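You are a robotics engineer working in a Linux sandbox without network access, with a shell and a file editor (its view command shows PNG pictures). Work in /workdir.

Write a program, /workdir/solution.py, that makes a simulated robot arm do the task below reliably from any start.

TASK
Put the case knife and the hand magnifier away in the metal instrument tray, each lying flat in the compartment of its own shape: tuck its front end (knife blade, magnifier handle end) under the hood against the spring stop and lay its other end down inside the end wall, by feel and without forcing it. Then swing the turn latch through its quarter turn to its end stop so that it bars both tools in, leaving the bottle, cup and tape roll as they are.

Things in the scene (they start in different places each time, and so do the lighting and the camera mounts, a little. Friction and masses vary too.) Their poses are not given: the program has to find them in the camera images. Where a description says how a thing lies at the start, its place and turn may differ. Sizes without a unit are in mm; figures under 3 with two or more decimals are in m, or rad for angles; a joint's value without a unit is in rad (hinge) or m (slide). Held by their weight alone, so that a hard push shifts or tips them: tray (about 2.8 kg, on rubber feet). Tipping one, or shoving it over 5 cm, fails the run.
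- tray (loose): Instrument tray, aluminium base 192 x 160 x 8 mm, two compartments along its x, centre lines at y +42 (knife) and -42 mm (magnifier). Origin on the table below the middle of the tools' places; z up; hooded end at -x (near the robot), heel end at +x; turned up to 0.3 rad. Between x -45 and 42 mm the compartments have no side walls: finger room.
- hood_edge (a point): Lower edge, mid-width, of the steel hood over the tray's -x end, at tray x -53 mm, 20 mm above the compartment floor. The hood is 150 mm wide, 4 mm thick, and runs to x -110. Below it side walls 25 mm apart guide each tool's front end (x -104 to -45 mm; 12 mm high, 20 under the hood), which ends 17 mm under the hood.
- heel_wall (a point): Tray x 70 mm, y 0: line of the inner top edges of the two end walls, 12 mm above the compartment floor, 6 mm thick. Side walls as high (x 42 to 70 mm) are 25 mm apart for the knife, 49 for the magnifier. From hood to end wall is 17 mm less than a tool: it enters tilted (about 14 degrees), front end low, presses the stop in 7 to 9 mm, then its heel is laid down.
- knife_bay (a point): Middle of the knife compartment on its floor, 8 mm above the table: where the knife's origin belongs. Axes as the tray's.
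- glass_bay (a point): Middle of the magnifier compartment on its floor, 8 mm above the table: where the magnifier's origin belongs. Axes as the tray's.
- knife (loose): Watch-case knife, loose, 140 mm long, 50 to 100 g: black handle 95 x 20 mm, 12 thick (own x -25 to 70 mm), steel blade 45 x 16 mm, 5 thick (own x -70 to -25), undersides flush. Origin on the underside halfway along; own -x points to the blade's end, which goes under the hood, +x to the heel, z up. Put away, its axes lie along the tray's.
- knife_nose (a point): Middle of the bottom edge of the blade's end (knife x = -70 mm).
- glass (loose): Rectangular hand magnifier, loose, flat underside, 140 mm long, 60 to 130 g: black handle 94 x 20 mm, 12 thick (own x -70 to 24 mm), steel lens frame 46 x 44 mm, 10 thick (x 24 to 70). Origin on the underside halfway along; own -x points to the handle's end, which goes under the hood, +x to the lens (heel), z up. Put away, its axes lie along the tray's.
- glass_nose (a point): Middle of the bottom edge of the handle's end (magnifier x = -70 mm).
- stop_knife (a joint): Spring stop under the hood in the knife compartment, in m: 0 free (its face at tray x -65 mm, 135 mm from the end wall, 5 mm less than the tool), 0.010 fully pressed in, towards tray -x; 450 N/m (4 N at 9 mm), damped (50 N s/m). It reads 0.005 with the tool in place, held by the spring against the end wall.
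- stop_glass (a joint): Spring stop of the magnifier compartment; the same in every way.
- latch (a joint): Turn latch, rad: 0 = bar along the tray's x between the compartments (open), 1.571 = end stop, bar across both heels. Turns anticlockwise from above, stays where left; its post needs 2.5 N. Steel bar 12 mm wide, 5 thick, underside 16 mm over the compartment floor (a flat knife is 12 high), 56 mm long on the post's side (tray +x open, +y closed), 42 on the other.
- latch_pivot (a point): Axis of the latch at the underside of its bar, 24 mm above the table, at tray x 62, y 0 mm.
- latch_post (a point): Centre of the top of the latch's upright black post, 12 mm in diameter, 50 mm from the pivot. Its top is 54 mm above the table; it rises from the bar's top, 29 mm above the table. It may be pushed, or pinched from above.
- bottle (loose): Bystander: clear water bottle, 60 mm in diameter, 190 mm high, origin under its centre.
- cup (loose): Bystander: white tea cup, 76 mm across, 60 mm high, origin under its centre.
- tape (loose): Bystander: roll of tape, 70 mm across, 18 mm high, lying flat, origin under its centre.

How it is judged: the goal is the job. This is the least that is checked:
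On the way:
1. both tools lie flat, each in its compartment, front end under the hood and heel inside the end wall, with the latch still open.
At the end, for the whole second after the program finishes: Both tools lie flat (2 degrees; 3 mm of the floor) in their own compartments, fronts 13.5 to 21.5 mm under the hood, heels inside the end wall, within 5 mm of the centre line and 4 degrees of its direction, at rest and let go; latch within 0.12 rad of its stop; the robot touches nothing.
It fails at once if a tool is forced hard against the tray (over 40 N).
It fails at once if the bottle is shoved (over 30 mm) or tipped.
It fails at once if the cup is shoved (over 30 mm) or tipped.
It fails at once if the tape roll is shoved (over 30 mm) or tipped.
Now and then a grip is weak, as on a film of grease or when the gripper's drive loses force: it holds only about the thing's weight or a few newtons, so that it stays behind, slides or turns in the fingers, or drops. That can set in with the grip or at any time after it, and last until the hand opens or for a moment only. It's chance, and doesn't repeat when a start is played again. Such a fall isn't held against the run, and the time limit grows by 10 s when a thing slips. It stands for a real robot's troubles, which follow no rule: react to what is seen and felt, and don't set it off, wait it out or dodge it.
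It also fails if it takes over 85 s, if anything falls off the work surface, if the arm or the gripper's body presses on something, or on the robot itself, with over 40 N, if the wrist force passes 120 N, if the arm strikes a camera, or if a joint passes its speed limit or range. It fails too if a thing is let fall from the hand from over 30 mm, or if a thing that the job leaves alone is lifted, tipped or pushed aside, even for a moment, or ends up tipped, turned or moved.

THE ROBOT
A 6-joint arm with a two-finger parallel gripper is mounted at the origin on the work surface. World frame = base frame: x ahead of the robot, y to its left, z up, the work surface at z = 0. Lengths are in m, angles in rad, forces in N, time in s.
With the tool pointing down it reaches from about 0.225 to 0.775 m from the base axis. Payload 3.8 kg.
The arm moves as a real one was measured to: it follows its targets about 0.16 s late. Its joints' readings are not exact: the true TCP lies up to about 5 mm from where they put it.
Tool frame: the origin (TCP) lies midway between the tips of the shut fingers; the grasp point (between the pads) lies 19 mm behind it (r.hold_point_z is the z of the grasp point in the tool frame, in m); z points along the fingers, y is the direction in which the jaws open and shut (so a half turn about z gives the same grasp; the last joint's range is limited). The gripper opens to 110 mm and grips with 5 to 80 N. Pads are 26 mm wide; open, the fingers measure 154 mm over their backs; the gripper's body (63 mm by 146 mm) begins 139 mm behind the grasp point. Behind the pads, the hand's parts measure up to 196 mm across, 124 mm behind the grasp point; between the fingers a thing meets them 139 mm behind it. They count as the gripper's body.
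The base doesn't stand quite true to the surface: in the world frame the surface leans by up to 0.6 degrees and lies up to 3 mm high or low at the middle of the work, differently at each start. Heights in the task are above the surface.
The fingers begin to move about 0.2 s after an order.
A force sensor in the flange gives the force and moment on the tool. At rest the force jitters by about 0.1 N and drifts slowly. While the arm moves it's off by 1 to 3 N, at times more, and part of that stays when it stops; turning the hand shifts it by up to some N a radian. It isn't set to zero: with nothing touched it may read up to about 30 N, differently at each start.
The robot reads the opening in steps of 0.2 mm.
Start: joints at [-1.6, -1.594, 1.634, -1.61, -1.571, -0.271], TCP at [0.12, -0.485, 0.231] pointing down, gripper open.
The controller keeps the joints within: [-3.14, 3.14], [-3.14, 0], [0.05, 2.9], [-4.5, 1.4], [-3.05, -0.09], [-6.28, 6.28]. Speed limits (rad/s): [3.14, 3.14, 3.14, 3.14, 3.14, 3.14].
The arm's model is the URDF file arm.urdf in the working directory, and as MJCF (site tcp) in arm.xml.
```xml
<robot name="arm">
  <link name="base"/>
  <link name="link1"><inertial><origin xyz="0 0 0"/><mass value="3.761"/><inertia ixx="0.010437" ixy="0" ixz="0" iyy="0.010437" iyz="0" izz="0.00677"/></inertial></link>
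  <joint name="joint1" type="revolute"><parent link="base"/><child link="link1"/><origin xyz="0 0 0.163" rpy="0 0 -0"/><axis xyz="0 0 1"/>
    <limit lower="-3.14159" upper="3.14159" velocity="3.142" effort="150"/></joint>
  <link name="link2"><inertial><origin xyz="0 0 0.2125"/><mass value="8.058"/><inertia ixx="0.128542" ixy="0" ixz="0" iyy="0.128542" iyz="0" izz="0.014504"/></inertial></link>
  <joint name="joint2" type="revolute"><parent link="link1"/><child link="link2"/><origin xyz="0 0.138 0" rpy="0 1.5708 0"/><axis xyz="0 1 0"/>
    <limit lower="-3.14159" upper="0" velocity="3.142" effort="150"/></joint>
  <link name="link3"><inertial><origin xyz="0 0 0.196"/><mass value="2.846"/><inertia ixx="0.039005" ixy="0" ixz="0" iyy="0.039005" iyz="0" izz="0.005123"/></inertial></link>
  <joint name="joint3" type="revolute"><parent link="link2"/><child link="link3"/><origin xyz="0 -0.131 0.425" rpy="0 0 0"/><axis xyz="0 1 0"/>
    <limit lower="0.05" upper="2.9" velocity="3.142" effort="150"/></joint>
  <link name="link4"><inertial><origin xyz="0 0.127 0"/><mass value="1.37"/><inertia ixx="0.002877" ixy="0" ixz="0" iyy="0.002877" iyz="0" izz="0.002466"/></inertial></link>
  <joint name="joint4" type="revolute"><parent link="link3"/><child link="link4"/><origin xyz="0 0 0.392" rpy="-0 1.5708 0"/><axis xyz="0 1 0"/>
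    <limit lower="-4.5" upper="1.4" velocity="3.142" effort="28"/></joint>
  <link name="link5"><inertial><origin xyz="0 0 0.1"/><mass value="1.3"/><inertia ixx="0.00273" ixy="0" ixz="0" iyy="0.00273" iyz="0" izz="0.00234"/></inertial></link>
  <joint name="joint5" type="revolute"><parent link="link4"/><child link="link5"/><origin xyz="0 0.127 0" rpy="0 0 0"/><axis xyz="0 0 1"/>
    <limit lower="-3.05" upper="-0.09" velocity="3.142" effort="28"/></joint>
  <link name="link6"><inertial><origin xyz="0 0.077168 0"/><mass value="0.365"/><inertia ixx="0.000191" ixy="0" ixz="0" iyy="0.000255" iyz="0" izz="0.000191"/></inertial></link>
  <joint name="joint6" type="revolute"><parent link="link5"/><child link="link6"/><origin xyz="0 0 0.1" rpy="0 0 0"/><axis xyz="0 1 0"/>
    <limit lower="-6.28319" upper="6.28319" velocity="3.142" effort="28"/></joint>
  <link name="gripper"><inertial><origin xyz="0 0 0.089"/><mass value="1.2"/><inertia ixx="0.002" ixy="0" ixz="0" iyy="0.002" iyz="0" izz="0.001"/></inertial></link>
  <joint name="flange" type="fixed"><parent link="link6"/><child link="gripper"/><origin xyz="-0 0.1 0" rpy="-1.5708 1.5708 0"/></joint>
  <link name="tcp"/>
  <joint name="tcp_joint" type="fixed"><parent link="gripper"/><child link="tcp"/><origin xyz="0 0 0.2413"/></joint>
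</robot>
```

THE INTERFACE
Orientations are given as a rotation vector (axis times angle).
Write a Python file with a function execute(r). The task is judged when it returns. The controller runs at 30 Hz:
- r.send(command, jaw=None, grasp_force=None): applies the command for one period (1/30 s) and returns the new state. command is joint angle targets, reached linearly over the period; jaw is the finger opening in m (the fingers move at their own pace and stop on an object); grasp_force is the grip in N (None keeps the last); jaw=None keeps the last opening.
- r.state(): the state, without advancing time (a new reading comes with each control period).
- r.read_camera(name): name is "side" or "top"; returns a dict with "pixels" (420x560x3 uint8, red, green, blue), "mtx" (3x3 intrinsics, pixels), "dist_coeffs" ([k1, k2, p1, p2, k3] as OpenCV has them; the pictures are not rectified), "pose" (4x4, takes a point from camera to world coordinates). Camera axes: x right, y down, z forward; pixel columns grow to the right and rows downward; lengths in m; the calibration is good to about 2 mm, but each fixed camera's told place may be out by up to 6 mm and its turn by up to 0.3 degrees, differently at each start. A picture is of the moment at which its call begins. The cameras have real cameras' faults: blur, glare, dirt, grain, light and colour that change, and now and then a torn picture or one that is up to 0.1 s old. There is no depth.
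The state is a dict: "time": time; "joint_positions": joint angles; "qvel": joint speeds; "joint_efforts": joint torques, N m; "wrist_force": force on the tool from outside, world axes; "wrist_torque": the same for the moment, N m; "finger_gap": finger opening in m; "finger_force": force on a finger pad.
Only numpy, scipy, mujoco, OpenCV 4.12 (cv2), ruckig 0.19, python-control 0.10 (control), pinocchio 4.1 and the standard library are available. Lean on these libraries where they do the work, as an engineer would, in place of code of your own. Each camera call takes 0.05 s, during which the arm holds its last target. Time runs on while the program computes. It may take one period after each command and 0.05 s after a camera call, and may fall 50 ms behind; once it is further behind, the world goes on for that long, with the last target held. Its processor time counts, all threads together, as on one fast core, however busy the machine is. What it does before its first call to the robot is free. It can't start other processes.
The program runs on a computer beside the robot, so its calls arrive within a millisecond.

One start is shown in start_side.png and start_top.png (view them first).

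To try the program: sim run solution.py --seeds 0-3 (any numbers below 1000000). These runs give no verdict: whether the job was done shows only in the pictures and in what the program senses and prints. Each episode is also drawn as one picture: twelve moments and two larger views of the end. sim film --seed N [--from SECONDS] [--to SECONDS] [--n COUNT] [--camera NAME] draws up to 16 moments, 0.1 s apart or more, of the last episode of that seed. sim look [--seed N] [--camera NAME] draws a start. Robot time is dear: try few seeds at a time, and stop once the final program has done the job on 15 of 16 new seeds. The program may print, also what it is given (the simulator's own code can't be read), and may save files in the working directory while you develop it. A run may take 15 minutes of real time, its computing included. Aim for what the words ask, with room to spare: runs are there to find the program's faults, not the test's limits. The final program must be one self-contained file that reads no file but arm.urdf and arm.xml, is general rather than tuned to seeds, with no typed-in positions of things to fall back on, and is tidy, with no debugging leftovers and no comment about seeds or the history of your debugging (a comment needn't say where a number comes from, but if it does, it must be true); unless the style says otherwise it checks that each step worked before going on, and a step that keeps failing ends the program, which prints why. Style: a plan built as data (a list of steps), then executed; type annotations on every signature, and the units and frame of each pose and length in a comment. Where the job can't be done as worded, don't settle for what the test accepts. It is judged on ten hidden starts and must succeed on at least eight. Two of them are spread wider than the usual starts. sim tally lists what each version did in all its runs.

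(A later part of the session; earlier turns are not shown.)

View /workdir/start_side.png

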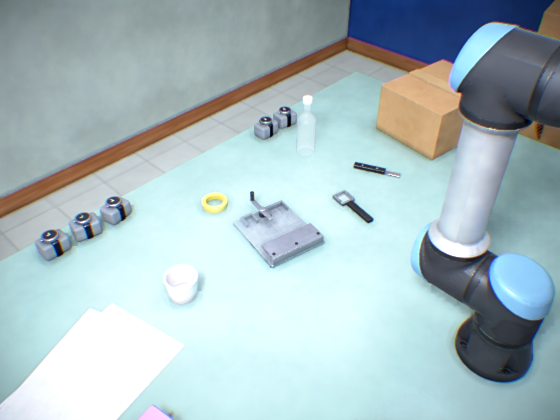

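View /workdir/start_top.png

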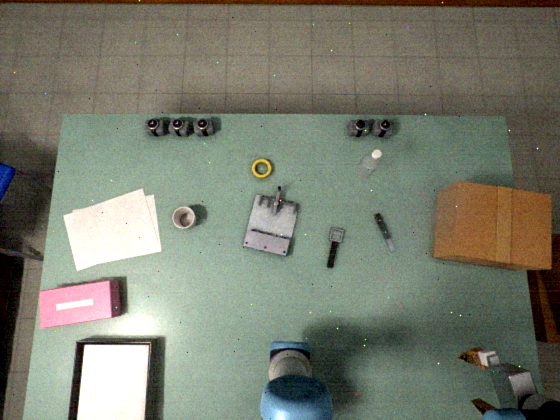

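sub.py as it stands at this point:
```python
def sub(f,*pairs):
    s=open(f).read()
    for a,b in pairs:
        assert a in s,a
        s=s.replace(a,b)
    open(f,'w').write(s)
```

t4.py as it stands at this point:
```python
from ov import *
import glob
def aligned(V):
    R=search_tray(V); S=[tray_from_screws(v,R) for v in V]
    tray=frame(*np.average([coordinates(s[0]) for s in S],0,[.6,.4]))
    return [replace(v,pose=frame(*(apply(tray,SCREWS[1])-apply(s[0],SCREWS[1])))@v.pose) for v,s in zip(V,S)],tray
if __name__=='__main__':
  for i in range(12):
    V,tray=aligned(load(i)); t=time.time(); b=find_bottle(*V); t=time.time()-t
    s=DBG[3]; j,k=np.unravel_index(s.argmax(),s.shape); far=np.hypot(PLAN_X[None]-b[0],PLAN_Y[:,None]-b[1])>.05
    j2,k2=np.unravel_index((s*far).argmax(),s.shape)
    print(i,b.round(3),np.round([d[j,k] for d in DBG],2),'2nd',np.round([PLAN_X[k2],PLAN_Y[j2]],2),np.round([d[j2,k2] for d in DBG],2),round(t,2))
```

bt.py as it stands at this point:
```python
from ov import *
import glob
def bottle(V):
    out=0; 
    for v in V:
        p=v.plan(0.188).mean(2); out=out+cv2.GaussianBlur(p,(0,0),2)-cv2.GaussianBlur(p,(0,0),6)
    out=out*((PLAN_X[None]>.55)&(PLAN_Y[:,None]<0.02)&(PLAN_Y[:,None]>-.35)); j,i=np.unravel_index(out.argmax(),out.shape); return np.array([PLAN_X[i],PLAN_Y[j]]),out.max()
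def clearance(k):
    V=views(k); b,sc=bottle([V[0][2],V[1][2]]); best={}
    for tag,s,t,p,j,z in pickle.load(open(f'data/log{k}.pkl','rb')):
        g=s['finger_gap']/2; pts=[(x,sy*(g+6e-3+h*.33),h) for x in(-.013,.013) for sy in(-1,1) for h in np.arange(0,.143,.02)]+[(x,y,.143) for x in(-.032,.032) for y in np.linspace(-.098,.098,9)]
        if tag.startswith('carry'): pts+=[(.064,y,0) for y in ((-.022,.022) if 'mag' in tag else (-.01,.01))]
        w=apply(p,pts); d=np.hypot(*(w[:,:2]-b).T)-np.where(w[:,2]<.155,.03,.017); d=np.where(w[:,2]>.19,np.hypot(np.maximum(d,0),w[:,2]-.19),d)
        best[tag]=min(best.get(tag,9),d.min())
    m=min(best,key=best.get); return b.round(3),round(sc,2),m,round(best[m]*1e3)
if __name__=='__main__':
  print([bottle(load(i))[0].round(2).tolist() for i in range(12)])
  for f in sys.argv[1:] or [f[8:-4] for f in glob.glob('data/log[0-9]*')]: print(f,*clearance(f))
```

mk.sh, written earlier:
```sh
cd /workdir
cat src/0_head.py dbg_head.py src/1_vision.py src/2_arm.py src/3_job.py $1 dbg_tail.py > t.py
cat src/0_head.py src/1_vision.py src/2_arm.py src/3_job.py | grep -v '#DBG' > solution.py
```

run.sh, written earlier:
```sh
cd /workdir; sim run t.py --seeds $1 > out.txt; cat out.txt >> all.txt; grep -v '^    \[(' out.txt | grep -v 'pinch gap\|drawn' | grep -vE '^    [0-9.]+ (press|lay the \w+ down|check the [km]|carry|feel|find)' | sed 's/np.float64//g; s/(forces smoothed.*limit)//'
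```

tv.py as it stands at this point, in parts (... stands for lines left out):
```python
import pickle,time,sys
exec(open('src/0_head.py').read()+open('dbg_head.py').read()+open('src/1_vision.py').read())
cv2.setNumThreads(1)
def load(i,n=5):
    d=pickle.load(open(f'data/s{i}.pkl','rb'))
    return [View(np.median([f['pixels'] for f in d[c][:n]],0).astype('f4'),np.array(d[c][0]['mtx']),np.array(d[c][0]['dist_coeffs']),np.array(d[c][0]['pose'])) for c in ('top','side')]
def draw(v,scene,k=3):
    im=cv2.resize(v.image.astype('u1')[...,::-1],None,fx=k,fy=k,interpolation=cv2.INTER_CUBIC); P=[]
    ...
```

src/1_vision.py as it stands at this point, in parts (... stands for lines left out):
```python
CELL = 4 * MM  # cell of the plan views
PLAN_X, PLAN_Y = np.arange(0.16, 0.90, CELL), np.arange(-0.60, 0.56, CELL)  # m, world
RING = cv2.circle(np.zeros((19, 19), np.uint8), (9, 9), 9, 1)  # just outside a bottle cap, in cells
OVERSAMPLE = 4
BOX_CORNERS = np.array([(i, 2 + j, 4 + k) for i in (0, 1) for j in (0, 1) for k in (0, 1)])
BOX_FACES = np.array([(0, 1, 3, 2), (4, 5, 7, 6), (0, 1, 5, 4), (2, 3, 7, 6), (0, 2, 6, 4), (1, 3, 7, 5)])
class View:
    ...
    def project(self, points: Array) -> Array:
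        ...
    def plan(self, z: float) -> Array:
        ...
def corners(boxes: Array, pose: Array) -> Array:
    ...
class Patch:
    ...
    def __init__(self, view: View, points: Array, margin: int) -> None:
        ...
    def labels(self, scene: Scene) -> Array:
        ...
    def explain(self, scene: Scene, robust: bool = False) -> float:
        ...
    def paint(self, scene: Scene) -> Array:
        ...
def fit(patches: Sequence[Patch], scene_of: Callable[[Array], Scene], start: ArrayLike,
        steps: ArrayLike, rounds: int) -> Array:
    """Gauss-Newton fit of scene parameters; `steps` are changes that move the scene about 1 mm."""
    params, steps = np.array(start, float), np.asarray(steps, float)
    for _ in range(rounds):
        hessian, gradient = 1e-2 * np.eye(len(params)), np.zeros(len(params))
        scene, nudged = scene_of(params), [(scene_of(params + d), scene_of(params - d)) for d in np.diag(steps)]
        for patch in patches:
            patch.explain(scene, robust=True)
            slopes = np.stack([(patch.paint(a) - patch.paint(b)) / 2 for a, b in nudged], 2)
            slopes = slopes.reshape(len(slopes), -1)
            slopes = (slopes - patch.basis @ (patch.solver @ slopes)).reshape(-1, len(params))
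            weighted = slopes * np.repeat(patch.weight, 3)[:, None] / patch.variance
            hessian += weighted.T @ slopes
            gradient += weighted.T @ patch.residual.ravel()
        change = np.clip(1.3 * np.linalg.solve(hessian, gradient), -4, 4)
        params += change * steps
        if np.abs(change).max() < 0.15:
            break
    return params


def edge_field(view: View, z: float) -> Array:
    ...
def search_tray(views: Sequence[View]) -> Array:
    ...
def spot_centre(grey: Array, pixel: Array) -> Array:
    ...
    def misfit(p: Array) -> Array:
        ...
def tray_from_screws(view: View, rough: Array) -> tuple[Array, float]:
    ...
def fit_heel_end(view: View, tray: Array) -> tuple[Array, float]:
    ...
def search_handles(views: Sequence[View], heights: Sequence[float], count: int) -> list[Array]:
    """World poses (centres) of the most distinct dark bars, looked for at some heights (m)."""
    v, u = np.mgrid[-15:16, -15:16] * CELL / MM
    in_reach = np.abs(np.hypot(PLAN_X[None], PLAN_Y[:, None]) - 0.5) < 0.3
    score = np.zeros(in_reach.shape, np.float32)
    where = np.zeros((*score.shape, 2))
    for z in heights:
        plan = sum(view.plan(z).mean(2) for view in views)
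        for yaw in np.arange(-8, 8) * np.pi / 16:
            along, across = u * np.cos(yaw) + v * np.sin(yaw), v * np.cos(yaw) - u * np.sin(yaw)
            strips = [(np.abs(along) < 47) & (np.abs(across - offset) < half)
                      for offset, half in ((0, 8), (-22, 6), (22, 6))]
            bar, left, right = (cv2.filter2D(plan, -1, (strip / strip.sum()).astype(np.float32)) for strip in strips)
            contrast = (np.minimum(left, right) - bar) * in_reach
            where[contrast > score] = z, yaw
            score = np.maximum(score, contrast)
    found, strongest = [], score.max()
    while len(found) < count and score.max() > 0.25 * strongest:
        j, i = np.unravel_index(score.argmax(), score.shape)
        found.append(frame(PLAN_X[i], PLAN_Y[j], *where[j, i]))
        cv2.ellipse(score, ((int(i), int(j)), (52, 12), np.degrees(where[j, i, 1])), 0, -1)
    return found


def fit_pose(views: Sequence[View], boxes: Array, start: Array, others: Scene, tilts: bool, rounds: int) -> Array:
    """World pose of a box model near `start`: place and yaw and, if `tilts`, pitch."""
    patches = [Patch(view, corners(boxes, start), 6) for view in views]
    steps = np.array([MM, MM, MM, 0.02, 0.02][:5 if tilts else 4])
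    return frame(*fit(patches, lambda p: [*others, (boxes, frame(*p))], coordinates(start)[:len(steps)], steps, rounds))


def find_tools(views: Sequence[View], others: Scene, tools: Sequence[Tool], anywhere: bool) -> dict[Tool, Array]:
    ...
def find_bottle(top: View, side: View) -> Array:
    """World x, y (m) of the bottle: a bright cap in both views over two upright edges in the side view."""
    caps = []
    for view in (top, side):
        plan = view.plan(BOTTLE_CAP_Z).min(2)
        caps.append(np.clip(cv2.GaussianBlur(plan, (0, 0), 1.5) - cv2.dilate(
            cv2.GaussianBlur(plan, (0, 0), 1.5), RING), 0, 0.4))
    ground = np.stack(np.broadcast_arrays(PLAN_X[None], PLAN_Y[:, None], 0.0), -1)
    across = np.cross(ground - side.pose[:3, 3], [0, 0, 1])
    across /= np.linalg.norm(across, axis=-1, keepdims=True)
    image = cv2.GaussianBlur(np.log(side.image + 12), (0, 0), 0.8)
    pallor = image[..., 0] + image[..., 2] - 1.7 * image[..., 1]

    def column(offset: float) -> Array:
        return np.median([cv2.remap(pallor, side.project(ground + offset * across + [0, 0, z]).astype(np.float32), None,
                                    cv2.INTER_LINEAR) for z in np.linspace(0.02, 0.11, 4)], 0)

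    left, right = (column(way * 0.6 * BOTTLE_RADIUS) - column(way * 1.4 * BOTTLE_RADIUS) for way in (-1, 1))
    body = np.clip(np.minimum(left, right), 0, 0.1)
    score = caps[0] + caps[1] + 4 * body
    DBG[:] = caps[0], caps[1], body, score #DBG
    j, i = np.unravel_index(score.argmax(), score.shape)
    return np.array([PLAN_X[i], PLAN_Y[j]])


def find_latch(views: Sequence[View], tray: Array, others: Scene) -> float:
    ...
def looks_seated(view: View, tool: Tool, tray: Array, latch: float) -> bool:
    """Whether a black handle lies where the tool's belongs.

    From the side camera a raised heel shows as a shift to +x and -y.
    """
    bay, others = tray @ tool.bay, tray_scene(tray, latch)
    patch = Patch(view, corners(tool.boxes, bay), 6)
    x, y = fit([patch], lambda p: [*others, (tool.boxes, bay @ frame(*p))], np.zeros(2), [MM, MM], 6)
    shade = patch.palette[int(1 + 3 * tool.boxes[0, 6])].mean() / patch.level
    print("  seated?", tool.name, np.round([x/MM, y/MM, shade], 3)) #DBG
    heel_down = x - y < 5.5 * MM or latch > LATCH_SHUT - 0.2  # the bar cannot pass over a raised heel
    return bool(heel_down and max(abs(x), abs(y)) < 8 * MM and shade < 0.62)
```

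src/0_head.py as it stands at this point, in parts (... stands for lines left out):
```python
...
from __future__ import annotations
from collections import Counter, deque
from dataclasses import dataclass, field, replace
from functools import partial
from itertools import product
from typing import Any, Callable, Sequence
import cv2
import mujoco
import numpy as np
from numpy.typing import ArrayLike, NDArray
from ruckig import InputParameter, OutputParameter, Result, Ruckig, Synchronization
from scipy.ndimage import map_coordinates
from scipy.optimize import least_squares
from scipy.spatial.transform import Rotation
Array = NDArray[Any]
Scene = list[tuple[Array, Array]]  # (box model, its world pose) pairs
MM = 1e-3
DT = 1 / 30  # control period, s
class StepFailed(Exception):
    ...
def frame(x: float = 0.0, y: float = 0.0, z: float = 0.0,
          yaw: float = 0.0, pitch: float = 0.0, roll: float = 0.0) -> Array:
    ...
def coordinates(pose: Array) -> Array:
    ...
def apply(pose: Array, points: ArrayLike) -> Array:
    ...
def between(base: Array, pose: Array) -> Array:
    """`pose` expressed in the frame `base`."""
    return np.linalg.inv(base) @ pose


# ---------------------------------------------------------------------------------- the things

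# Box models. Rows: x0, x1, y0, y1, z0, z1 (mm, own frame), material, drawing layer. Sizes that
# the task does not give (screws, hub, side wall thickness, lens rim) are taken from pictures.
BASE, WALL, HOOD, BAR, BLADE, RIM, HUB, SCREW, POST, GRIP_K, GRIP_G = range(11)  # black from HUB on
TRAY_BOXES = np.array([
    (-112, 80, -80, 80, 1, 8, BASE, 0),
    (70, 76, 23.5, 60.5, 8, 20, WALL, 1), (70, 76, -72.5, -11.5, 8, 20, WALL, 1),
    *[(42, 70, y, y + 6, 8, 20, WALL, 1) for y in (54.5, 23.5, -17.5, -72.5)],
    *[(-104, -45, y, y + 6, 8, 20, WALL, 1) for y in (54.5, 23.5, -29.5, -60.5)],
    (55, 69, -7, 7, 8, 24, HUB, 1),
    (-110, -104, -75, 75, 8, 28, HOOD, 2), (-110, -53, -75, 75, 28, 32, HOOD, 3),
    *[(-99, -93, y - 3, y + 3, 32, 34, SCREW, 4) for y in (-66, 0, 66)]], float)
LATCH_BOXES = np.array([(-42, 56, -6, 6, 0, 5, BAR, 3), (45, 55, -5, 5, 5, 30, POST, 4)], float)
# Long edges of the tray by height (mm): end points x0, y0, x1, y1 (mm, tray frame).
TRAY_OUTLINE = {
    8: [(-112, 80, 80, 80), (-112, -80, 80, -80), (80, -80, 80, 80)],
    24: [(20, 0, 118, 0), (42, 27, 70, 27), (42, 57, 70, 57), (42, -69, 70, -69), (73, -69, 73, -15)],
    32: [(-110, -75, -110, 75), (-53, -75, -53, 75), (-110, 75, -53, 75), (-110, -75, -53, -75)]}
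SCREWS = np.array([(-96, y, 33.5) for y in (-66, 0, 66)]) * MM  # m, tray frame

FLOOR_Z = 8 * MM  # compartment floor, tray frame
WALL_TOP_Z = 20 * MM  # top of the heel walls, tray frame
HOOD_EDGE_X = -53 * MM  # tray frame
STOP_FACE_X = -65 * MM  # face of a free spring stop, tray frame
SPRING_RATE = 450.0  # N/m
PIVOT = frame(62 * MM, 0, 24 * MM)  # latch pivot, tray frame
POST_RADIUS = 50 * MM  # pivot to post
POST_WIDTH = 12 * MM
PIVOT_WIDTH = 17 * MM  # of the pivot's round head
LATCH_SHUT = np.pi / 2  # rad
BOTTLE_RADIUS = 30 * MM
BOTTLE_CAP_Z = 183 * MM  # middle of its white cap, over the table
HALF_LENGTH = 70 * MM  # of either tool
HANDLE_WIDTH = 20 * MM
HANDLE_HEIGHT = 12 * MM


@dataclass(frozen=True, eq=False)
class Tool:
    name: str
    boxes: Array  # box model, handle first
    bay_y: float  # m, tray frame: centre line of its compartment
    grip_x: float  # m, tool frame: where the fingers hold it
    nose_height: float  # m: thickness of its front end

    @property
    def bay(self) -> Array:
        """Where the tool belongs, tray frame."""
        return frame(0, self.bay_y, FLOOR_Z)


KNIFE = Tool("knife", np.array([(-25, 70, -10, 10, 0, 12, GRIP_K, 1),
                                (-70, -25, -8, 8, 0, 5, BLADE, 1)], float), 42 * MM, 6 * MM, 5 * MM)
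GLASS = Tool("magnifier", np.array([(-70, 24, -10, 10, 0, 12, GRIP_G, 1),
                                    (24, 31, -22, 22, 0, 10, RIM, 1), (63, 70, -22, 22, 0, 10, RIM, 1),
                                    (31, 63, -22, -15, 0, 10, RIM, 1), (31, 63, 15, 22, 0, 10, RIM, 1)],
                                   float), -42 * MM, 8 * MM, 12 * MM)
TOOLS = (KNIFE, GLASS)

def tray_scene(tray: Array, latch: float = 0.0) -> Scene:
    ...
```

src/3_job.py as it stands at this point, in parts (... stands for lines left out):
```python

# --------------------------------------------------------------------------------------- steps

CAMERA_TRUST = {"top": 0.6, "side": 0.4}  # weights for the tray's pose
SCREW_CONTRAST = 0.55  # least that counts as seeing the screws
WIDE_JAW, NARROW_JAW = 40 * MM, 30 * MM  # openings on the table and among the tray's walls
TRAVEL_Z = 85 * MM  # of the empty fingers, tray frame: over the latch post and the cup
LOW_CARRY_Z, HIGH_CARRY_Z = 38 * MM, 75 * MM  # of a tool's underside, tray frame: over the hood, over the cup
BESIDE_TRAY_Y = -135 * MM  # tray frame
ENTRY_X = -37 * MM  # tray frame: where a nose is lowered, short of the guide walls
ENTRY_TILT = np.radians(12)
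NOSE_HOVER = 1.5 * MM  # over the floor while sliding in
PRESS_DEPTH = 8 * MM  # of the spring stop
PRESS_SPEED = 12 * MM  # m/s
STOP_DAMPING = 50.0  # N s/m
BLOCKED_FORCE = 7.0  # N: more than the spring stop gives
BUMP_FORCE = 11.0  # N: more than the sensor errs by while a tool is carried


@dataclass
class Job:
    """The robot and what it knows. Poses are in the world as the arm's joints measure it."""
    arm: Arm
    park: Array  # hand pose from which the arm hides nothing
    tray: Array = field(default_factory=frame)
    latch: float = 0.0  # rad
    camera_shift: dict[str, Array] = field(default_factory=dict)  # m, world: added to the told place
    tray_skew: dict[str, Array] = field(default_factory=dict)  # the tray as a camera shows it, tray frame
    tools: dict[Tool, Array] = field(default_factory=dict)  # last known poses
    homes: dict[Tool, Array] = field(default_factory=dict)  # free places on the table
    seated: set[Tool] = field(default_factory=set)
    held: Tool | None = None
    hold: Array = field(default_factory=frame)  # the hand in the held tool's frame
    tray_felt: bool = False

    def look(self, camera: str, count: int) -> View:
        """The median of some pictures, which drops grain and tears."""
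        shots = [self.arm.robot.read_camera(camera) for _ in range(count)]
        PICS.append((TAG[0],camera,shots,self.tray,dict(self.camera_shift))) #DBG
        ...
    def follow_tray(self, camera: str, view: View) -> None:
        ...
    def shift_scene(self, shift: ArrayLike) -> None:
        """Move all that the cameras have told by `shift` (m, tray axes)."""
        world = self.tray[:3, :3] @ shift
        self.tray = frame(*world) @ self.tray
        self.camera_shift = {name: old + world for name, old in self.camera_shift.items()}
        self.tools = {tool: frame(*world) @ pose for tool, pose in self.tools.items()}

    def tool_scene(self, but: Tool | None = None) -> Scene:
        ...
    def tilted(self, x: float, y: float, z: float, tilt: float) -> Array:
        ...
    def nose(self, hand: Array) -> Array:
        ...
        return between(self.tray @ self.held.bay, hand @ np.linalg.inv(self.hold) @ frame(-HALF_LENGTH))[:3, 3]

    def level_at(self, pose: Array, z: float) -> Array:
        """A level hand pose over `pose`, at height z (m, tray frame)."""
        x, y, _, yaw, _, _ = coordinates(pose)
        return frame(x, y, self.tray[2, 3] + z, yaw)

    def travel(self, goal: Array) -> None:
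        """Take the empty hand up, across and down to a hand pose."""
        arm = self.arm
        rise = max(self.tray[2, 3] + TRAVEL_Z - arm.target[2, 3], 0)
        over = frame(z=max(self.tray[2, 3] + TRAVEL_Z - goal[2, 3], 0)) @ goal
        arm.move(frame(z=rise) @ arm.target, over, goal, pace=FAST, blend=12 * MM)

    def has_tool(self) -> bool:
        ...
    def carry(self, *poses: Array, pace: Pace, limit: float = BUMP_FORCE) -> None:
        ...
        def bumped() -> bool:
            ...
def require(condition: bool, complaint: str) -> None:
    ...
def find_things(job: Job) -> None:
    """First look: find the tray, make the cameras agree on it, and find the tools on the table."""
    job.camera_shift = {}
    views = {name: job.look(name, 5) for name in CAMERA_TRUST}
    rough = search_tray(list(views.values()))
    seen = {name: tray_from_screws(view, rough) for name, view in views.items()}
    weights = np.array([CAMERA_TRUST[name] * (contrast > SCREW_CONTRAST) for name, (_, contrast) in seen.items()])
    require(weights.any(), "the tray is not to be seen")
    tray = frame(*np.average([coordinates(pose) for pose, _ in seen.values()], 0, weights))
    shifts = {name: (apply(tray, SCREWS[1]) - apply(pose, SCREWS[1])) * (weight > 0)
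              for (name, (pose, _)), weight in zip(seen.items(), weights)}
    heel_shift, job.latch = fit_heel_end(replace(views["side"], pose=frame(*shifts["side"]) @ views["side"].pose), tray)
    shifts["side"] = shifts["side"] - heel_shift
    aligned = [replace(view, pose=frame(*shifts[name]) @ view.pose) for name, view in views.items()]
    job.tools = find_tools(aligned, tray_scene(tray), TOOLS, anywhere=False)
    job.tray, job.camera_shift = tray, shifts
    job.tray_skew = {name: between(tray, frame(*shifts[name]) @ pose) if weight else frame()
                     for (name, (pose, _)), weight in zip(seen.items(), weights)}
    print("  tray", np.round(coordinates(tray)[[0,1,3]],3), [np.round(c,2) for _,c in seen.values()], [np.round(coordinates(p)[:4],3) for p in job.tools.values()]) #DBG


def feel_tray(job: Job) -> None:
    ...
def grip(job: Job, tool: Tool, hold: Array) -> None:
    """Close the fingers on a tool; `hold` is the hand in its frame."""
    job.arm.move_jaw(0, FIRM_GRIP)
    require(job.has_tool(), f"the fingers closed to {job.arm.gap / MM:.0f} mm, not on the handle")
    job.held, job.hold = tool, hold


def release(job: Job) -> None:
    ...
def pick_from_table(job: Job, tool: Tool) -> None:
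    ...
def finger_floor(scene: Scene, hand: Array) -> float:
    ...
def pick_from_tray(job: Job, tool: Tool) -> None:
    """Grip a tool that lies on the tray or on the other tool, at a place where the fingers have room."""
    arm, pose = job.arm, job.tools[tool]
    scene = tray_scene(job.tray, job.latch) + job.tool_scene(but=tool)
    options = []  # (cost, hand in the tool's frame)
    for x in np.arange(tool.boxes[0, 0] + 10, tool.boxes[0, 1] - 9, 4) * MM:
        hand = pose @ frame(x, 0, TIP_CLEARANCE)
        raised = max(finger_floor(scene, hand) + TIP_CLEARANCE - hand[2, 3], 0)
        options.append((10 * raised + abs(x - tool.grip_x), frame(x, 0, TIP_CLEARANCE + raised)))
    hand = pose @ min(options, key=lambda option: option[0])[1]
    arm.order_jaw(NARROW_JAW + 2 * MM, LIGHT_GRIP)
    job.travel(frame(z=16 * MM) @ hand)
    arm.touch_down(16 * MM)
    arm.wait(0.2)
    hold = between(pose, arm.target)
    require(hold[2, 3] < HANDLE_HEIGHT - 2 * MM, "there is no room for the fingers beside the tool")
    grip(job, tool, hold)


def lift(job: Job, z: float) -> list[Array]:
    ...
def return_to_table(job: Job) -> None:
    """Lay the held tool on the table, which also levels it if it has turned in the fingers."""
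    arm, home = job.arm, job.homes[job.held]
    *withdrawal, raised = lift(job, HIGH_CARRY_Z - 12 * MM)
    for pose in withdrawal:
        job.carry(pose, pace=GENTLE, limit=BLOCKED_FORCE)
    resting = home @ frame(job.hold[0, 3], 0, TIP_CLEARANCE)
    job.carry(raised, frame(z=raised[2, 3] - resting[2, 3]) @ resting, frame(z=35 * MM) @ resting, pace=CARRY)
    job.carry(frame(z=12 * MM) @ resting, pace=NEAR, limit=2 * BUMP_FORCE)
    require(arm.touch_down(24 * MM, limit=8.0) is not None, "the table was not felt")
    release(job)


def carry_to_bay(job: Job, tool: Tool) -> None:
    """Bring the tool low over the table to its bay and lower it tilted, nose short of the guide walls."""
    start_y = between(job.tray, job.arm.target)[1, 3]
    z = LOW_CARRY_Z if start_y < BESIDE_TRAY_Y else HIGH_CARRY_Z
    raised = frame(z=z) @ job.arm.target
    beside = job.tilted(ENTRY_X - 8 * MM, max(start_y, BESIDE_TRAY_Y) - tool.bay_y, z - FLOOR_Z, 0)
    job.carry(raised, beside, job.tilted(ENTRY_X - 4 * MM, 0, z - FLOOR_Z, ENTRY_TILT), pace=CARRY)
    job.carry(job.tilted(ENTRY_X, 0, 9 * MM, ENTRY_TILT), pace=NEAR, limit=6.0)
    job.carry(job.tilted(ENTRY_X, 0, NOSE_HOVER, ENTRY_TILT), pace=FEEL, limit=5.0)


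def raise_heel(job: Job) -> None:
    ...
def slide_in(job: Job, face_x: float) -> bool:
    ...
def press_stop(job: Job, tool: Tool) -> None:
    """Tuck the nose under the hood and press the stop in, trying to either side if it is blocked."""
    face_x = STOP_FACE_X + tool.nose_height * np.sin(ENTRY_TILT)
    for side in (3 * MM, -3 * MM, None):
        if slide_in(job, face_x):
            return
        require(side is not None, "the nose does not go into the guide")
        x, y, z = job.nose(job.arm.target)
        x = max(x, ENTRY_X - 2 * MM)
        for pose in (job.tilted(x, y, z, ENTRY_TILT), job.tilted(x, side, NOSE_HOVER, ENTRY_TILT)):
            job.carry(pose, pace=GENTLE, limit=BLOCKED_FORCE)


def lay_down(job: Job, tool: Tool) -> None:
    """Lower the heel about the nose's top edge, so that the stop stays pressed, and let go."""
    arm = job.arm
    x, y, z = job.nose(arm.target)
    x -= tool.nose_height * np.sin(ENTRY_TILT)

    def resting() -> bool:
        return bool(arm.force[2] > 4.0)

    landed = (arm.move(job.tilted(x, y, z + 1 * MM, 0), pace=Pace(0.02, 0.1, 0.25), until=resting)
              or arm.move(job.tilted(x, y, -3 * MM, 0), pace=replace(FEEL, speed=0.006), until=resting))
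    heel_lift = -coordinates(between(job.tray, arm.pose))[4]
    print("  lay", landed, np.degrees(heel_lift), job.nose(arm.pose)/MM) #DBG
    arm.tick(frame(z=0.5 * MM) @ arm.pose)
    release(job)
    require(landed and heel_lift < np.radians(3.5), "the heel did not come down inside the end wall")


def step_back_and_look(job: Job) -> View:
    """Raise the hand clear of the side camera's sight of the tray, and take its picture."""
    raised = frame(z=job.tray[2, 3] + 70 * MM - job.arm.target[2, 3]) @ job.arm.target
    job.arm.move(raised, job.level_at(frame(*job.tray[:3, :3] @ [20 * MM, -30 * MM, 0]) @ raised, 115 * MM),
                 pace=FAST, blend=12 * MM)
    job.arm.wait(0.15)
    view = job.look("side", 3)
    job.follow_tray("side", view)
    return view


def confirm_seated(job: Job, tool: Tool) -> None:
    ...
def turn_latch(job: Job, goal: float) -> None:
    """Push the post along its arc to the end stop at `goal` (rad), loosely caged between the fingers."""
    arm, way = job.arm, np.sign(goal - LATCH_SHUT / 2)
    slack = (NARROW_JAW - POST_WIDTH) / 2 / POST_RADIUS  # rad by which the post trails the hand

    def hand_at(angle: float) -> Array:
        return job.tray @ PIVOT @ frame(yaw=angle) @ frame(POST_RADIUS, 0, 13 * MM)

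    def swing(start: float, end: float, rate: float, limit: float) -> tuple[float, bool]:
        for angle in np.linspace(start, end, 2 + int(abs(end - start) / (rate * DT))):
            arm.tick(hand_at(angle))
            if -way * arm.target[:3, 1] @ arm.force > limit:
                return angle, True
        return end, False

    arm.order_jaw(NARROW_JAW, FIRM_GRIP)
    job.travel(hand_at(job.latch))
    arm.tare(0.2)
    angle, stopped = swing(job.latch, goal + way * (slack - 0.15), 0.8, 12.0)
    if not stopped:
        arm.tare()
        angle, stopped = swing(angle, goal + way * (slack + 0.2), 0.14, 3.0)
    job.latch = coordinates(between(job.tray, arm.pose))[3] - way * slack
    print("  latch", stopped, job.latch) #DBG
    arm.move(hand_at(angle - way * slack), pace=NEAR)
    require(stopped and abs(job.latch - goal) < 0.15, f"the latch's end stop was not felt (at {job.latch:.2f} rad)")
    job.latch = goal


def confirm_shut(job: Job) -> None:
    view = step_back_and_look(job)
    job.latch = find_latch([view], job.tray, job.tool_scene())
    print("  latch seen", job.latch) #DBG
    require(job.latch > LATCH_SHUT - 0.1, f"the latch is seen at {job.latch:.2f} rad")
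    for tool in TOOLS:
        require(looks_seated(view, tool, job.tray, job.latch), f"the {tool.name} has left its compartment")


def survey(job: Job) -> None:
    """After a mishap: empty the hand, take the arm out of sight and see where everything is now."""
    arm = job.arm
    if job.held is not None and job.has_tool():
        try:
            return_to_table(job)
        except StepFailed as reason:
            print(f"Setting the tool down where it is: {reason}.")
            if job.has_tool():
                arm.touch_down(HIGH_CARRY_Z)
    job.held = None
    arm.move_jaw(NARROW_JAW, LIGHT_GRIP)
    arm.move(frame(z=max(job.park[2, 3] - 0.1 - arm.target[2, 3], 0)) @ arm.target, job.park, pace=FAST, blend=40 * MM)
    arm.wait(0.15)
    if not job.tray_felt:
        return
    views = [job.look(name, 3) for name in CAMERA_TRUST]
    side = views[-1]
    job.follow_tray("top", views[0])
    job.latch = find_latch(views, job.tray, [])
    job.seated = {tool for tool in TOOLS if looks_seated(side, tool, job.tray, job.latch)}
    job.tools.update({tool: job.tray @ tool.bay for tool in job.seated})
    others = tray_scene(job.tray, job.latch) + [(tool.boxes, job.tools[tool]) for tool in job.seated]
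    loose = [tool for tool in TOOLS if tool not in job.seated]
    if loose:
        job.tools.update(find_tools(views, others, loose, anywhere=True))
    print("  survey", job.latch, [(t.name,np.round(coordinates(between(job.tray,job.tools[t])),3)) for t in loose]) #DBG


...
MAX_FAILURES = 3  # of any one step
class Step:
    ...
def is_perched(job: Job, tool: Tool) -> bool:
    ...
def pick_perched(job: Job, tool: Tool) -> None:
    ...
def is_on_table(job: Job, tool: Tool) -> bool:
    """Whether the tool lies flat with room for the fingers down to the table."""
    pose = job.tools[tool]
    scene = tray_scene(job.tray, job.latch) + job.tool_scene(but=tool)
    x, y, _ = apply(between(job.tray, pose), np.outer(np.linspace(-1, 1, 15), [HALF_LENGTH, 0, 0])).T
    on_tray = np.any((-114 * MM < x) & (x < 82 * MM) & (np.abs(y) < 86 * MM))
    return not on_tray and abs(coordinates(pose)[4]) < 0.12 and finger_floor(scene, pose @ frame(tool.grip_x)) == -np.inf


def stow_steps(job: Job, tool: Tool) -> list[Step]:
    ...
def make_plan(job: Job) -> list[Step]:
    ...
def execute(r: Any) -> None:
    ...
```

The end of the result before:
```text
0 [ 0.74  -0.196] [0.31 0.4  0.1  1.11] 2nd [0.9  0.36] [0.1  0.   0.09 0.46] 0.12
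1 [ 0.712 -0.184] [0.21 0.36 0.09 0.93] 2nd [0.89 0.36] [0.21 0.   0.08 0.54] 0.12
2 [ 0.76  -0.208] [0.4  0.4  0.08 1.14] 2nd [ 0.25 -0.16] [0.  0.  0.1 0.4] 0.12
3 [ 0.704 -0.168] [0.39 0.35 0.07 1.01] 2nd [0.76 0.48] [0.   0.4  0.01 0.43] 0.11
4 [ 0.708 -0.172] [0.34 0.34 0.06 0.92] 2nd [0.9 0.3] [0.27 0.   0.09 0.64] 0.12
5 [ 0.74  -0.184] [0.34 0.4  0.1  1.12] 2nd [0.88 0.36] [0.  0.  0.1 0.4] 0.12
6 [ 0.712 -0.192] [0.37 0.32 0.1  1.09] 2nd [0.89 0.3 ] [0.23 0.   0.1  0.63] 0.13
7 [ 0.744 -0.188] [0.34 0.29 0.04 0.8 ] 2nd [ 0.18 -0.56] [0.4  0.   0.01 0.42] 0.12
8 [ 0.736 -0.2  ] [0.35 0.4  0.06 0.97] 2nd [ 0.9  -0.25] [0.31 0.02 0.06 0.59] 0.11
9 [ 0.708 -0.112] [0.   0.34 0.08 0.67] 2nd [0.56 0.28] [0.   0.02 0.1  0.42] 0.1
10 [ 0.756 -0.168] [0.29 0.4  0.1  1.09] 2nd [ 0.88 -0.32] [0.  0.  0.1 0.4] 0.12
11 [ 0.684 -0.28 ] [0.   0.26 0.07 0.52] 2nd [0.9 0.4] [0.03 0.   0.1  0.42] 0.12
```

```bash
cd /workdir; python3 - <<'E'
from sub import sub
sub('src/1_vision.py',
('''        plan = view.plan(BOTTLE_CAP_Z).min(2)
        caps.append(np.clip(cv2.GaussianBlur(plan, (0, 0), 1.5) - cv2.dilate(
            cv2.GaussianBlur(plan, (0, 0), 1.5), RING), 0, 0.4))
''','''        whiteness = cv2.GaussianBlur(view.plan(BOTTLE_CAP_Z).min(2), (0, 0), 1.5)
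        caps.append(np.clip(whiteness - cv2.dilate(whiteness, RING), 0, 0.4))
'''),
("a bright cap in both views over two upright edges in the side view","a white cap in both views, over a pale column in the side view"),
('''        return np.median([cv2.remap(pallor, side.project(ground + offset * across + [0, 0, z]).astype(np.float32), None,
                                    cv2.INTER_LINEAR) for z in np.linspace(0.02, 0.11, 4)], 0)
''','''        """Pallor on the uprights that stand `offset` (m) to the side of each cell."""
        pixels = [side.project(ground + offset * across + [0, 0, z]) for z in np.linspace(0.02, 0.11, 4)]
        return np.median([cv2.remap(pallor, p.astype(np.float32), None, cv2.INTER_LINEAR) for p in pixels], 0)
'''),
('''    body = np.clip(np.minimum(left, right), 0, 0.1)
    score = caps[0] + caps[1] + 4 * body
''','''    body = np.clip(4 * np.minimum(left, right), 0, 0.4)
    score = (caps[0] + caps[1] + body + np.minimum(caps[1], body)) * (PLAN_RADIUS < 0.88)
'''),
("RING =","PLAN_RADIUS = np.hypot(PLAN_X[None], PLAN_Y[:, None])  # m from the base axis\nRING ="),
("np.abs(np.hypot(PLAN_X[None], PLAN_Y[:, None]) - 0.5) < 0.3","(0.2 < PLAN_RADIUS) & (PLAN_RADIUS < 0.8)"),
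("        steps: ArrayLike, rounds: int) -> Array:\n    \"\"\"Gauss-Newton fit of scene parameters; `steps` are changes that move the scene about 1 mm.\"\"\"",
 "        steps: ArrayLike, rounds: int, anchor: ArrayLike = 0.01) -> Array:\n    \"\"\"Gauss-Newton fit of scene parameters.\n\n    `steps` are changes that move the scene about 1 mm; `anchor` weights tie parameters to their start.\n    \"\"\""),
("        hessian, gradient = 1e-2 * np.eye(len(params)), np.zeros(len(params))\n","        hessian, gradient = anchor * np.eye(len(params)), anchor * (start - params) / steps\n"),
('''    return frame(*fit(patches, lambda p: [*others, (boxes, frame(*p))], coordinates(start)[:len(steps)], steps, rounds))''',
'''    anchor = 0.01 if tilts else np.array([0.01, 0.01, 10, 0.01])  # keeps z in hand if one view is blocked
    return frame(*fit(patches, lambda p: [*others, (boxes, frame(*p))], coordinates(start)[:len(steps)],
                      steps, rounds, anchor))'''),
("x - y < 5.5 * MM or","x - y < tool.perch_shift or"),
)
sub('src/0_head.py',("    nose_height: float  # m: thickness of its front end\n","    nose_height: float  # m: thickness of its front end\n    perch_shift: float  # m, tray x minus y: a handle seen shifted by more has its heel on the end wall\n"),
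("], float), 42 * MM, 6 * MM, 5 * MM)","], float),\n             bay_y=42 * MM, grip_x=6 * MM, nose_height=5 * MM, perch_shift=6 * MM)"),
("],\n                                   float), -42 * MM, 8 * MM, 12 * MM)","], float),\n             bay_y=-42 * MM, grip_x=8 * MM, nose_height=12 * MM, perch_shift=3 * MM)"))
sub('src/3_job.py',
("38 * MM, 75 * MM","42 * MM, 75 * MM"),
("ENTRY_X = ","BOTTLE_BERTH = 150 * MM  # from the bottle's axis to the TCP as it passes\nENTRY_X = "),
("    latch: float = 0.0  # rad\n","    latch: float = 0.0  # rad\n    bottle: Array = field(default_factory=lambda: np.zeros(2))  # x, y in m; set by the first look\n"),
("    held: Tool | None = None\n","    bad_grips: list[Array] = field(default_factory=list)  # hand poses at which gripping has failed\n    held: Tool | None = None\n"),
('''    def travel(self''','''    def round_bottle(self, *poses: Array) -> list[Array]:
        """The hand poses of a path, with detours on the robot's side wherever it passes near the bottle."""
        path = [self.arm.target]
        for pose in poses:
            start, leg = path[-1][:2, 3], (pose - path[-1])[:2, 3]
            share = (self.bottle - start) @ leg / max(leg @ leg, 1e-9)
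            if 0.05 < share < 0.95 and np.linalg.norm(start + share * leg - self.bottle) < BOTTLE_BERTH - 5 * MM:
                aside = np.array([-leg[1], leg[0]]) / np.linalg.norm(leg)
                detour = frame(*(1 - share) * coordinates(path[-1]) + share * coordinates(pose))
                detour[:2, 3] = self.bottle - np.sign(aside @ self.bottle) * aside * BOTTLE_BERTH
                path.append(detour)
            path.append(pose)
        return path[1:]

    def travel(self'''),
("arm.move(frame(z=rise) @ arm.target, over, goal, pace=FAST, blend=12 * MM)","arm.move(*self.round_bottle(frame(z=rise) @ arm.target, over, goal), pace=FAST, blend=12 * MM)"),
("    job.tray, job.camera_shift = tray, shifts\n","    job.tray, job.camera_shift, job.bottle = tray, shifts, find_bottle(*aligned)\n"),
("        self.tray = frame(*world) @ self.tray\n","        self.tray, self.bottle = frame(*world) @ self.tray, self.bottle + world[:2]\n"),
("[np.round(c,2) for _,c in seen.values()]","job.bottle.round(2)"),
("    job.carry(raised, frame(z=raised[2, 3] - resting[2, 3]) @ resting, frame(z=35 * MM) @ resting, pace=CARRY)",
 "    over = frame(z=raised[2, 3] - resting[2, 3]) @ resting\n    job.carry(*job.round_bottle(raised, over, frame(z=35 * MM) @ resting), pace=CARRY)"),
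("job.tilted(ENTRY_X - 8 * MM, max","job.tilted(ENTRY_X - 50 * MM, max"),
("    job.carry(raised, beside, job.tilted(ENTRY_X - 4 * MM, 0, z - FLOOR_Z, ENTRY_TILT), pace=CARRY)",
 "    over = job.tilted(ENTRY_X - 4 * MM, 0, z - FLOOR_Z, ENTRY_TILT)\n    job.carry(*job.round_bottle(raised, beside), over, pace=CARRY)"),
("    arm.move(frame(z=max(job.park[2, 3] - 0.1 - arm.target[2, 3], 0)) @ arm.target, job.park, pace=FAST, blend=40 * MM)",
 "    raised = frame(z=max(job.tray[2, 3] + TRAVEL_Z + 30 * MM - arm.target[2, 3], 0)) @ arm.target\n    arm.move(*job.round_bottle(raised, job.park), pace=FAST, blend=25 * MM)"),
("job.tool_scene(but=tool)\n    options","job.tool_scene()\n    options"),
("np.arange(tool.boxes[0, 0] + 10, tool.boxes[0, 1] - 9, 4)","np.arange(tool.boxes[0, 0], tool.boxes[0, 1] + 1, 3)"),
("        options.append((10 * raised + abs(x - tool.grip_x), frame","        tried = sum(np.linalg.norm((hand - bad)[:2, 3]) < 10 * MM for bad in job.bad_grips)\n        options.append((15 * raised + abs(x - tool.grip_x) + 0.1 * tried, frame"),
('''    hold = between(pose, arm.target)
    require(hold[2, 3] < HANDLE_HEIGHT - 2 * MM, "there is no room for the fingers beside the tool")
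    grip(job, tool, hold)
''','''    grip(job, tool, between(pose, arm.target))
'''),
('''    job.arm.move_jaw(0, FIRM_GRIP)
    require(job.has_tool(), f"the fingers closed to {job.arm.gap / MM:.0f} mm, not on the handle")
''','''    gap = job.arm.move_jaw(0, FIRM_GRIP)
    if not job.has_tool():
        job.bad_grips.append(job.arm.target)
        raise StepFailed(f"the fingers closed to {gap / MM:.0f} mm, not on the handle")
'''),
('''        require(side is not None, "the nose does not go into the guide")
        x, y, z = job.nose(job.arm.target)
''','''        x, y, z = job.nose(job.arm.target)
        require(side is not None and x > HOOD_EDGE_X + 4 * MM, "the nose does not go under the hood")
'''),
("trying to either side if it is blocked","trying to either side if a guide wall blocks it"),
("np.radians(3.5)","np.radians(2)"),
('''    def swing(start: float, end: float, rate: float, limit: float) -> tuple[float, bool]:
''','''    def swing(start: float, end: float, rate: float) -> tuple[float, bool]:
        """Turn the hand between angles (rad) at `rate` (rad/s); returns how far, and whether it was stopped."""
'''),
("-way * arm.target[:3, 1] @ arm.force > limit","arm.state[\"finger_force\"] > LATCH_STOP_FORCE"),
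('''    arm.tare(0.2)
    angle, stopped = swing(job.latch, goal + way * (slack - 0.15), 0.8, 12.0)
    if not stopped:
        arm.tare()
        angle, stopped = swing(angle, goal + way * (slack + 0.2), 0.14, 3.0)
''','''    arm.wait(0.15)
    angle, stopped = swing(job.latch, goal + way * (slack - 0.12), 0.75)
    if not stopped:
        angle, stopped = swing(angle, goal + way * (slack + 0.25), 0.14)
'''),
("BUMP_FORCE = ","LATCH_STOP_FORCE = 2.6  # N of pad force, which reads half a one-sided push: twice what the post needs\nBUMP_FORCE = "),
)
sub('src/0_head.py',("HANDLE_HEIGHT = 12 * MM\n",""))
E
cat > t5.py <<'E'
from t4 import *
import io,contextlib
def ft(V,tray):
    with contextlib.redirect_stdout(io.StringIO()): return find_tools(V,tray_scene(tray),TOOLS,False)
for i in range(12):
    V,tray=aligned(load(i)); F=ft(V,tray); b=find_bottle(*V); s=DBG[3]; far=np.hypot(PLAN_X[None]-b[0],PLAN_Y[:,None]-b[1])>.05; o=[]
    for tool in TOOLS:
      for off in (-10,22):
        c=V[1].project(F[tool][:3,3]).astype(int); im=V[1].image.copy(); x=c[0]+off
        im[max(c[1]-40,0):c[1]+60,x:x+75]=V[1].image[c[1]*0+150:c[1]*0+150+min(c[1],40)+60,450:525] if off>0 else V[1].image[200:200+min(c[1],40)+60,430:505]
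        if off<0: im[:,x-25:x]=im[:,x:x+1]
        G=ft([V[0],replace(V[1],image=im)],tray); d=coordinates(between(F[tool],G[tool])); o.append(np.round(d[[0,1,3]]*[1e3,1e3,57]).astype(int).tolist())
    print(i,b.round(2),round(s.max(),2),round((s*far).max(),2),o)
E
OMP_NUM_THREADS=1 python3 t5.py
cat > m.py <<'E'
MODES={93100:('none','',0),7960:('short','magnifier',1),1152:('drop','knife',-70),64839:('drop','magnifier',-75)}
E
cat m.py inj.py > mi.py; sh mk.sh mi.py; sh run.sh 1,2,6,9; python3 bt.py 93100 1152 7960 64839
```

```text
0 [ 0.74 -0.2 ] 1.51 0.4 [[-2, 2, 0], [0, 0, 0], [-50, 0, -179], [-1, 0, 0]]
1 [ 0.71 -0.18] 1.29 0.47 [[0, 1, 0], [0, 0, 0], [-106, 35, 47], [0, 0, 0]]
2 [ 0.76 -0.21] 1.48 0.4 [[-2, 0, 1], [0, 0, 0], [-124, 37, 70], [0, 0, 0]]
3 [ 0.7  -0.17] 1.28 0.43 [[45, 1, -178], [0, 0, 0], [-20, -163, -15], [0, 0, 0]]
4 [ 0.71 -0.17] 1.18 0.43 [[-2, 1, 0], [0, 0, 0], [-50, 0, 179], [-1, 0, 0]]
5 [ 0.74 -0.18] 1.51 0.4 [[-1, 1, 0], [0, 0, 0], [-2, 0, 0], [0, 0, 0]]
6 [ 0.71 -0.2 ] 1.43 0.42 [[-376, 148, -3], [-376, 148, -3], [1, 1, 0], [1, 0, 0]]
7 [ 0.74 -0.19] 0.97 0.42 [[-269, 908, 75], [0, 0, 0], [-387, 627, -101], [0, 0, 0]]
8 [ 0.74 -0.2 ] 1.19 0.4 [[0, 0, 0], [0, 0, 0], [-1, 0, 0], [-1, 0, 0]]
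9 [ 0.71 -0.11] 0.99 0.43 [[-3, 2, -1], [0, 0, 0], [-151, 3, 85], [1, 0, 0]]
10 [ 0.76 -0.17] 1.49 0.4 [[-171, 39, 64], [0, 0, 0], [-1, 0, 0], [0, 0, 0]]
11 [ 0.68 -0.28] 0.78 0.41 [[-85, -33, 78], [0, 0, 0], [-382, 848, -155], [0, 0, 0]]
seed 1: ran (61.88 s, 2.04 s of it while the program computed)
  peaks : {'wrist_N': 12.66, 'joint_speed': 0.85}
  printed:
    INJECT short magnifier 1
      tray [0.543 0.131 0.27 ] [ 0.71 -0.18] [array([ 0.418, -0.307,  0.002,  0.032]), array([ 0.532, -0.112,  0.001,  0.252])]
      dz dy 0.0031526370947761416 -0.004771027335695552
      dx 0.005944763629304961
    11.8 pick up the knife
      table 0.0006945049278088301
      slide False True 11.4 [4.4 0.5 0.5] [-77.8   0.    1.5]
      lay True 0.11200440365819282 [-7.63288859e+01 -6.54397393e-02  2.22527516e+00]
      tray moved [-0.06 -0.12 -0.06] 0.82
      seated? knife [-0.471 -0.895  0.301]
    28.1 pick up the magnifier
      table -0.0006107732556042606
      lay True 2.7782215434838777 [-6.54687194e+01 -3.62487549e-02  2.29281342e+00]
    Could not lay the magnifier down: the heel did not come down inside the end wall.
    39.1 look again
      tray moved [-0.    0.02  0.  ] 0.72
      seated? knife [-0.619 -0.851  0.286]
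      seated? magnifier [ 3.37  -1.846  0.251]
      survey 0.10643170042471571 [('magnifier', array([ 0.007, -0.043,  0.011, -0.014, -0.103, -0.   ]))]
    42.9 grip the magnifier anew
    47.1 raise the magnifier's heel
      slide False True 7.4 [4.3 0.2 0.3] [-72.3  -0.4   1.5]
      lay True 0.09944199705475659 [-72.32336534  -0.50987707  -0.47585133]
      tray moved [-0.01  0.05 -0.  ] 0.83
      seated? magnifier [-0.894 -0.02   0.229]
    54.2 shut the latch
      latch True 1.6193600740954714
    59.5 check the tray
      tray moved [-0.06 -0.25 -0.06] 0.83
      latch seen 1.5763297004444856
      seated? knife [ 0.571 -1.187  0.251]
      seated? magnifier [-0.807 -0.06   0.236]
    Both tools are put away and the latch is shut.
    id 7960 end 60.5
seed 2: stopped at 84.01 s: the program stopped with an error, or used up its computing time (84.01 s, 3.38 s of it while the program computed)
  peaks : {'wrist_N': 12.68, 'joint_speed': 0.75}
  printed:
    Traceback (most recent call last):
      File "/workdir/t.py", line 1179, in execute
        try: _execute(r)
             ~~~~~~~~^^^
      File "/workdir/t.py", line 1175, in execute
        _ex0(r)
        ~~~~^^^
      File "/workdir/t.py", line 1139, in execute
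        step.run(job)
        ~~~~~~~~^^^^^
      File "/workdir/t.py", line 863, in pick_from_tray
        arm.touch_down(16 * MM)
        ~~~~~~~~~~~~~~^^^^^^^^^
      File "/workdir/t.py", line 599, in touch_down
        if not self.move(frame(z=-depth) @ self.target, pace=FEEL, until=lambda: self.force[2] > limit):
               ~~~~~~~~~^^^^^^^^^^^^^^^^^^^^^^^^^^^^^^^^^^^^^^^^^^^^^^^^^^^^^^^^^^^^^^^^^^^^^^^^^^^^^^^
      File "/workdir/t.py", line 583, in move
        self.tick(frame(*output.new_position))
        ~~~~~~~~~^^^^^^^^^^^^^^^^^^^^^^^^^^^^^
      File "/workdir/t.py", line 1173, in tick
        t0(self,pose)
        ~~^^^^^^^^^^^
      File "/workdir/t.py", line 540, in tick
        if self.state['time']>LIMIT[0]: raise SystemError('time') #DBG
                                        ^^^^^^^^^^^^^^^^^^^^^^^^^
    SystemError: time
    INJECT drop knife -70
      tray [ 0.577  0.041 -0.25 ] [ 0.76 -0.21] [array([ 0.542, -0.241, -0.005, -0.153]), array([ 0.564, -0.114, -0.004, -0.183])]
      dz dy 0.002365273232515456 -0.002145844205719144
      dx -0.0026391694160653456
    13.0 pick up the knife
      table -0.00217436714792601
    Could not carry the knife to its compartment: the tool slipped out of the fingers.
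    19.9 look again
      tray moved [0.01 0.12 0.06] 0.9
      seated? knife [-10.768   0.929   0.994]
      seated? magnifier [-5.129 -2.319  0.751]
      survey 0.13255858866355705 [('knife', array([ 0.054, -0.021,  0.021, -3.091, -0.139,  0.   ])), ('magnifier', array([ 0.027, -0.154, -0.005,  0.074, -0.014,  0.   ]))]
    23.7 take the knife from where it fell
    28.5 lay the knife on the table
    35.0 pick up the knife
      table -0.0027415251530010106
      slide False False 20.1 [-0.2 -0.2 -0.8] [-85.8  -0.    1.5]
      lay True 0.0895946887337908 [-8.48985537e+01  3.11484721e-02  2.59605198e+00]
      tray moved [-0.   -0.03 -0.  ] 0.92
      seated? knife [-1.256 -3.332  0.271]
    50.1 pick up the magnifier
      table -0.0018549786316819118
      slide False True 5.4 [ 4.3 -0.1  0. ] [-70.2  -0.    1.5]
      lay True 0.08984469404615295 [-7.02946066e+01 -2.67662617e-02 -1.13416886e+00]
      tray moved [-0.09  0.07  0.04] 0.92
      seated? magnifier [-0.63   0.484  0.297]
    63.8 shut the latch
      latch True 1.6284677903914733
    69.1 check the tray
      tray moved [ 0.01 -0.04 -0.03] 0.91
      latch seen 1.5721328654993307
      seated? knife [  8.025 -11.129   0.379]
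    Could not check the tray: the knife has left its compartment.
    70.1 look again
      tray moved [0.07 0.05 0.04] 0.86
      seated? knife [  8.13  -11.23    0.384]
      seated? magnifier [-2.061  0.542  0.295]
      survey 1.5758240523192764 [('knife', array([ 0.02 ,  0.039,  0.015, -2.57 ,  0.168, -0.   ]))]
    73.5 open the latch
      latch True -0.048111138964248484
    79.9 take the knife from where it fell
    id 1152 end 84.0
seed 6: ran (73.58 s, 2.65 s of it while the program computed)
  peaks : {'wrist_N': 12.63, 'joint_speed': 0.84}
  printed:
    INJECT drop magnifier -75
      tray [ 0.488  0.174 -0.073] [ 0.71 -0.19] [array([ 0.525, -0.219,  0.001,  0.02 ]), array([ 0.517, -0.337, -0.001,  0.613])]
      dz dy 0.006071272473535921 0.0033203118641862706
      dx 0.002290789998103282
    13.0 pick up the knife
      table -0.0009745725448994874
      slide False True 8.3 [4.3 0.2 0.3] [-74.6   0.    1.5]
      lay True 0.08793489697328158 [-7.32134606e+01 -7.15667835e-03 -1.09112501e-01]
      tray moved [ 0.08 -0.43 -0.14] 1.04
      seated? knife [-0.954 -0.188  0.261]
    29.0 pick up the magnifier
      table -0.0008945413399197985
    Could not carry the magnifier to its compartment: the tool slipped out of the fingers.
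    36.4 look again
      tray moved [ 0.03  0.05 -0.01] 0.87
      seated? knife [-1.028 -0.298  0.294]
      seated? magnifier [ 7.037 -8.678  0.195]
      survey 0.055929344391054694 [('magnifier', array([ 0.021, -0.05 ,  0.015, -0.028, -0.036,  0.   ]))]
    40.3 take the magnifier from where it fell
    44.5 lay the magnifier on the table
    51.9 pick up the magnifier
      table -0.0008133597959637346
      slide False True 9.7 [ 4.3 -0.  -0.3] [-74.6   0.    1.5]
      lay True 0.09562171338449109 [-7.45878629e+01 -5.00816566e-02 -3.38686360e-01]
      tray moved [ 0.   -0.55 -0.19] 1.05
      seated? magnifier [-0.885 -0.979  0.143]
    66.0 shut the latch
      latch True 1.6146274375039584
    71.3 check the tray
      tray moved [ 0.02 -0.13 -0.03] 1.03
      latch seen 1.544022842035363
      seated? knife [-1.236 -0.622  0.231]
      seated? magnifier [-0.154 -0.95   0.15 ]
    Both tools are put away and the latch is shut.
    id 64839 end 72.2
seed 9: ran (60.05 s, 2.35 s of it while the program computed)
  peaks : {'wrist_N': 10.22, 'joint_speed': 0.87}
  printed:
    INJECT none  0
      tray [0.586 0.106 0.166] [ 0.71 -0.12] [array([ 0.614, -0.255, -0.004,  0.036]), array([ 0.412, -0.354, -0.001, -0.421])]
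      dz dy 0.0021224176641345526 -0.005320407403901656
      dx 0.0006352078057116906
    12.6 pick up the knife
      table 0.001216752130909575
      slide False True 9.0 [4.5 0.4 0.1] [-75.4   0.    1.5]
      lay True 0.11225849346224763 [-73.82844181  -0.10186906  -0.42759285]
      tray moved [ 0.1  -0.13  0.03] 0.92
      seated? knife [-1.139 -1.93   0.398]
    29.1 pick up the magnifier
      table 0.002269427913549666
    Could not carry the magnifier to its compartment: the tool slipped out of the fingers.
    34.0 look again
      tray moved [0.02 0.12 0.09] 0.76
      seated? knife [-1.294 -1.933  0.366]
      seated? magnifier [4.132 7.474 0.961]
      survey 0.11590738650644054 [('magnifier', array([-0.221, -0.404, -0.002, -0.459, -0.009,  0.   ]))]
    37.5 pick up the magnifier
      table 0.001467727329197787
      slide False True 5.8 [ 4.2  0.1 -0. ] [-70.6  -0.    1.5]
      lay True 0.10116818755514068 [-7.06427740e+01 -4.12268828e-02 -8.45659861e-01]
      tray moved [-0.01 -0.03 -0.01] 0.94
      seated? magnifier [-1.263  0.119  0.285]
    52.5 shut the latch
      latch True 1.6147567857579317
    57.7 check the tray
      tray moved [ 0.1  -0.11  0.04] 0.95
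      latch seen 1.6040975300405909
      seated? knife [ 0.275 -2.217  0.335]
      seated? magnifier [0.037 0.203 0.269]
    Both tools are put away and the latch is shut.
    id 93100 end 58.6
4 run
[[0.74, -0.19], [0.71, -0.18], [0.76, -0.21], [0.7, -0.16], [0.71, -0.17], [0.74, -0.18], [0.71, -0.19], [0.74, -0.18], [0.73, -0.2], [0.7, -0.1], [0.75, -0.16], [0.77, -0.02]]
93100 [ 0.7   -0.104] 0.51 carry the knife to its compartment 28
1152 [ 0.756 -0.208] 0.75 pick up the knife 65
7960 [ 0.712 -0.184] 0.63 pick up the magnifier 81
64839 [ 0.712 -0.192] 0.75 pick up the knife 80
```

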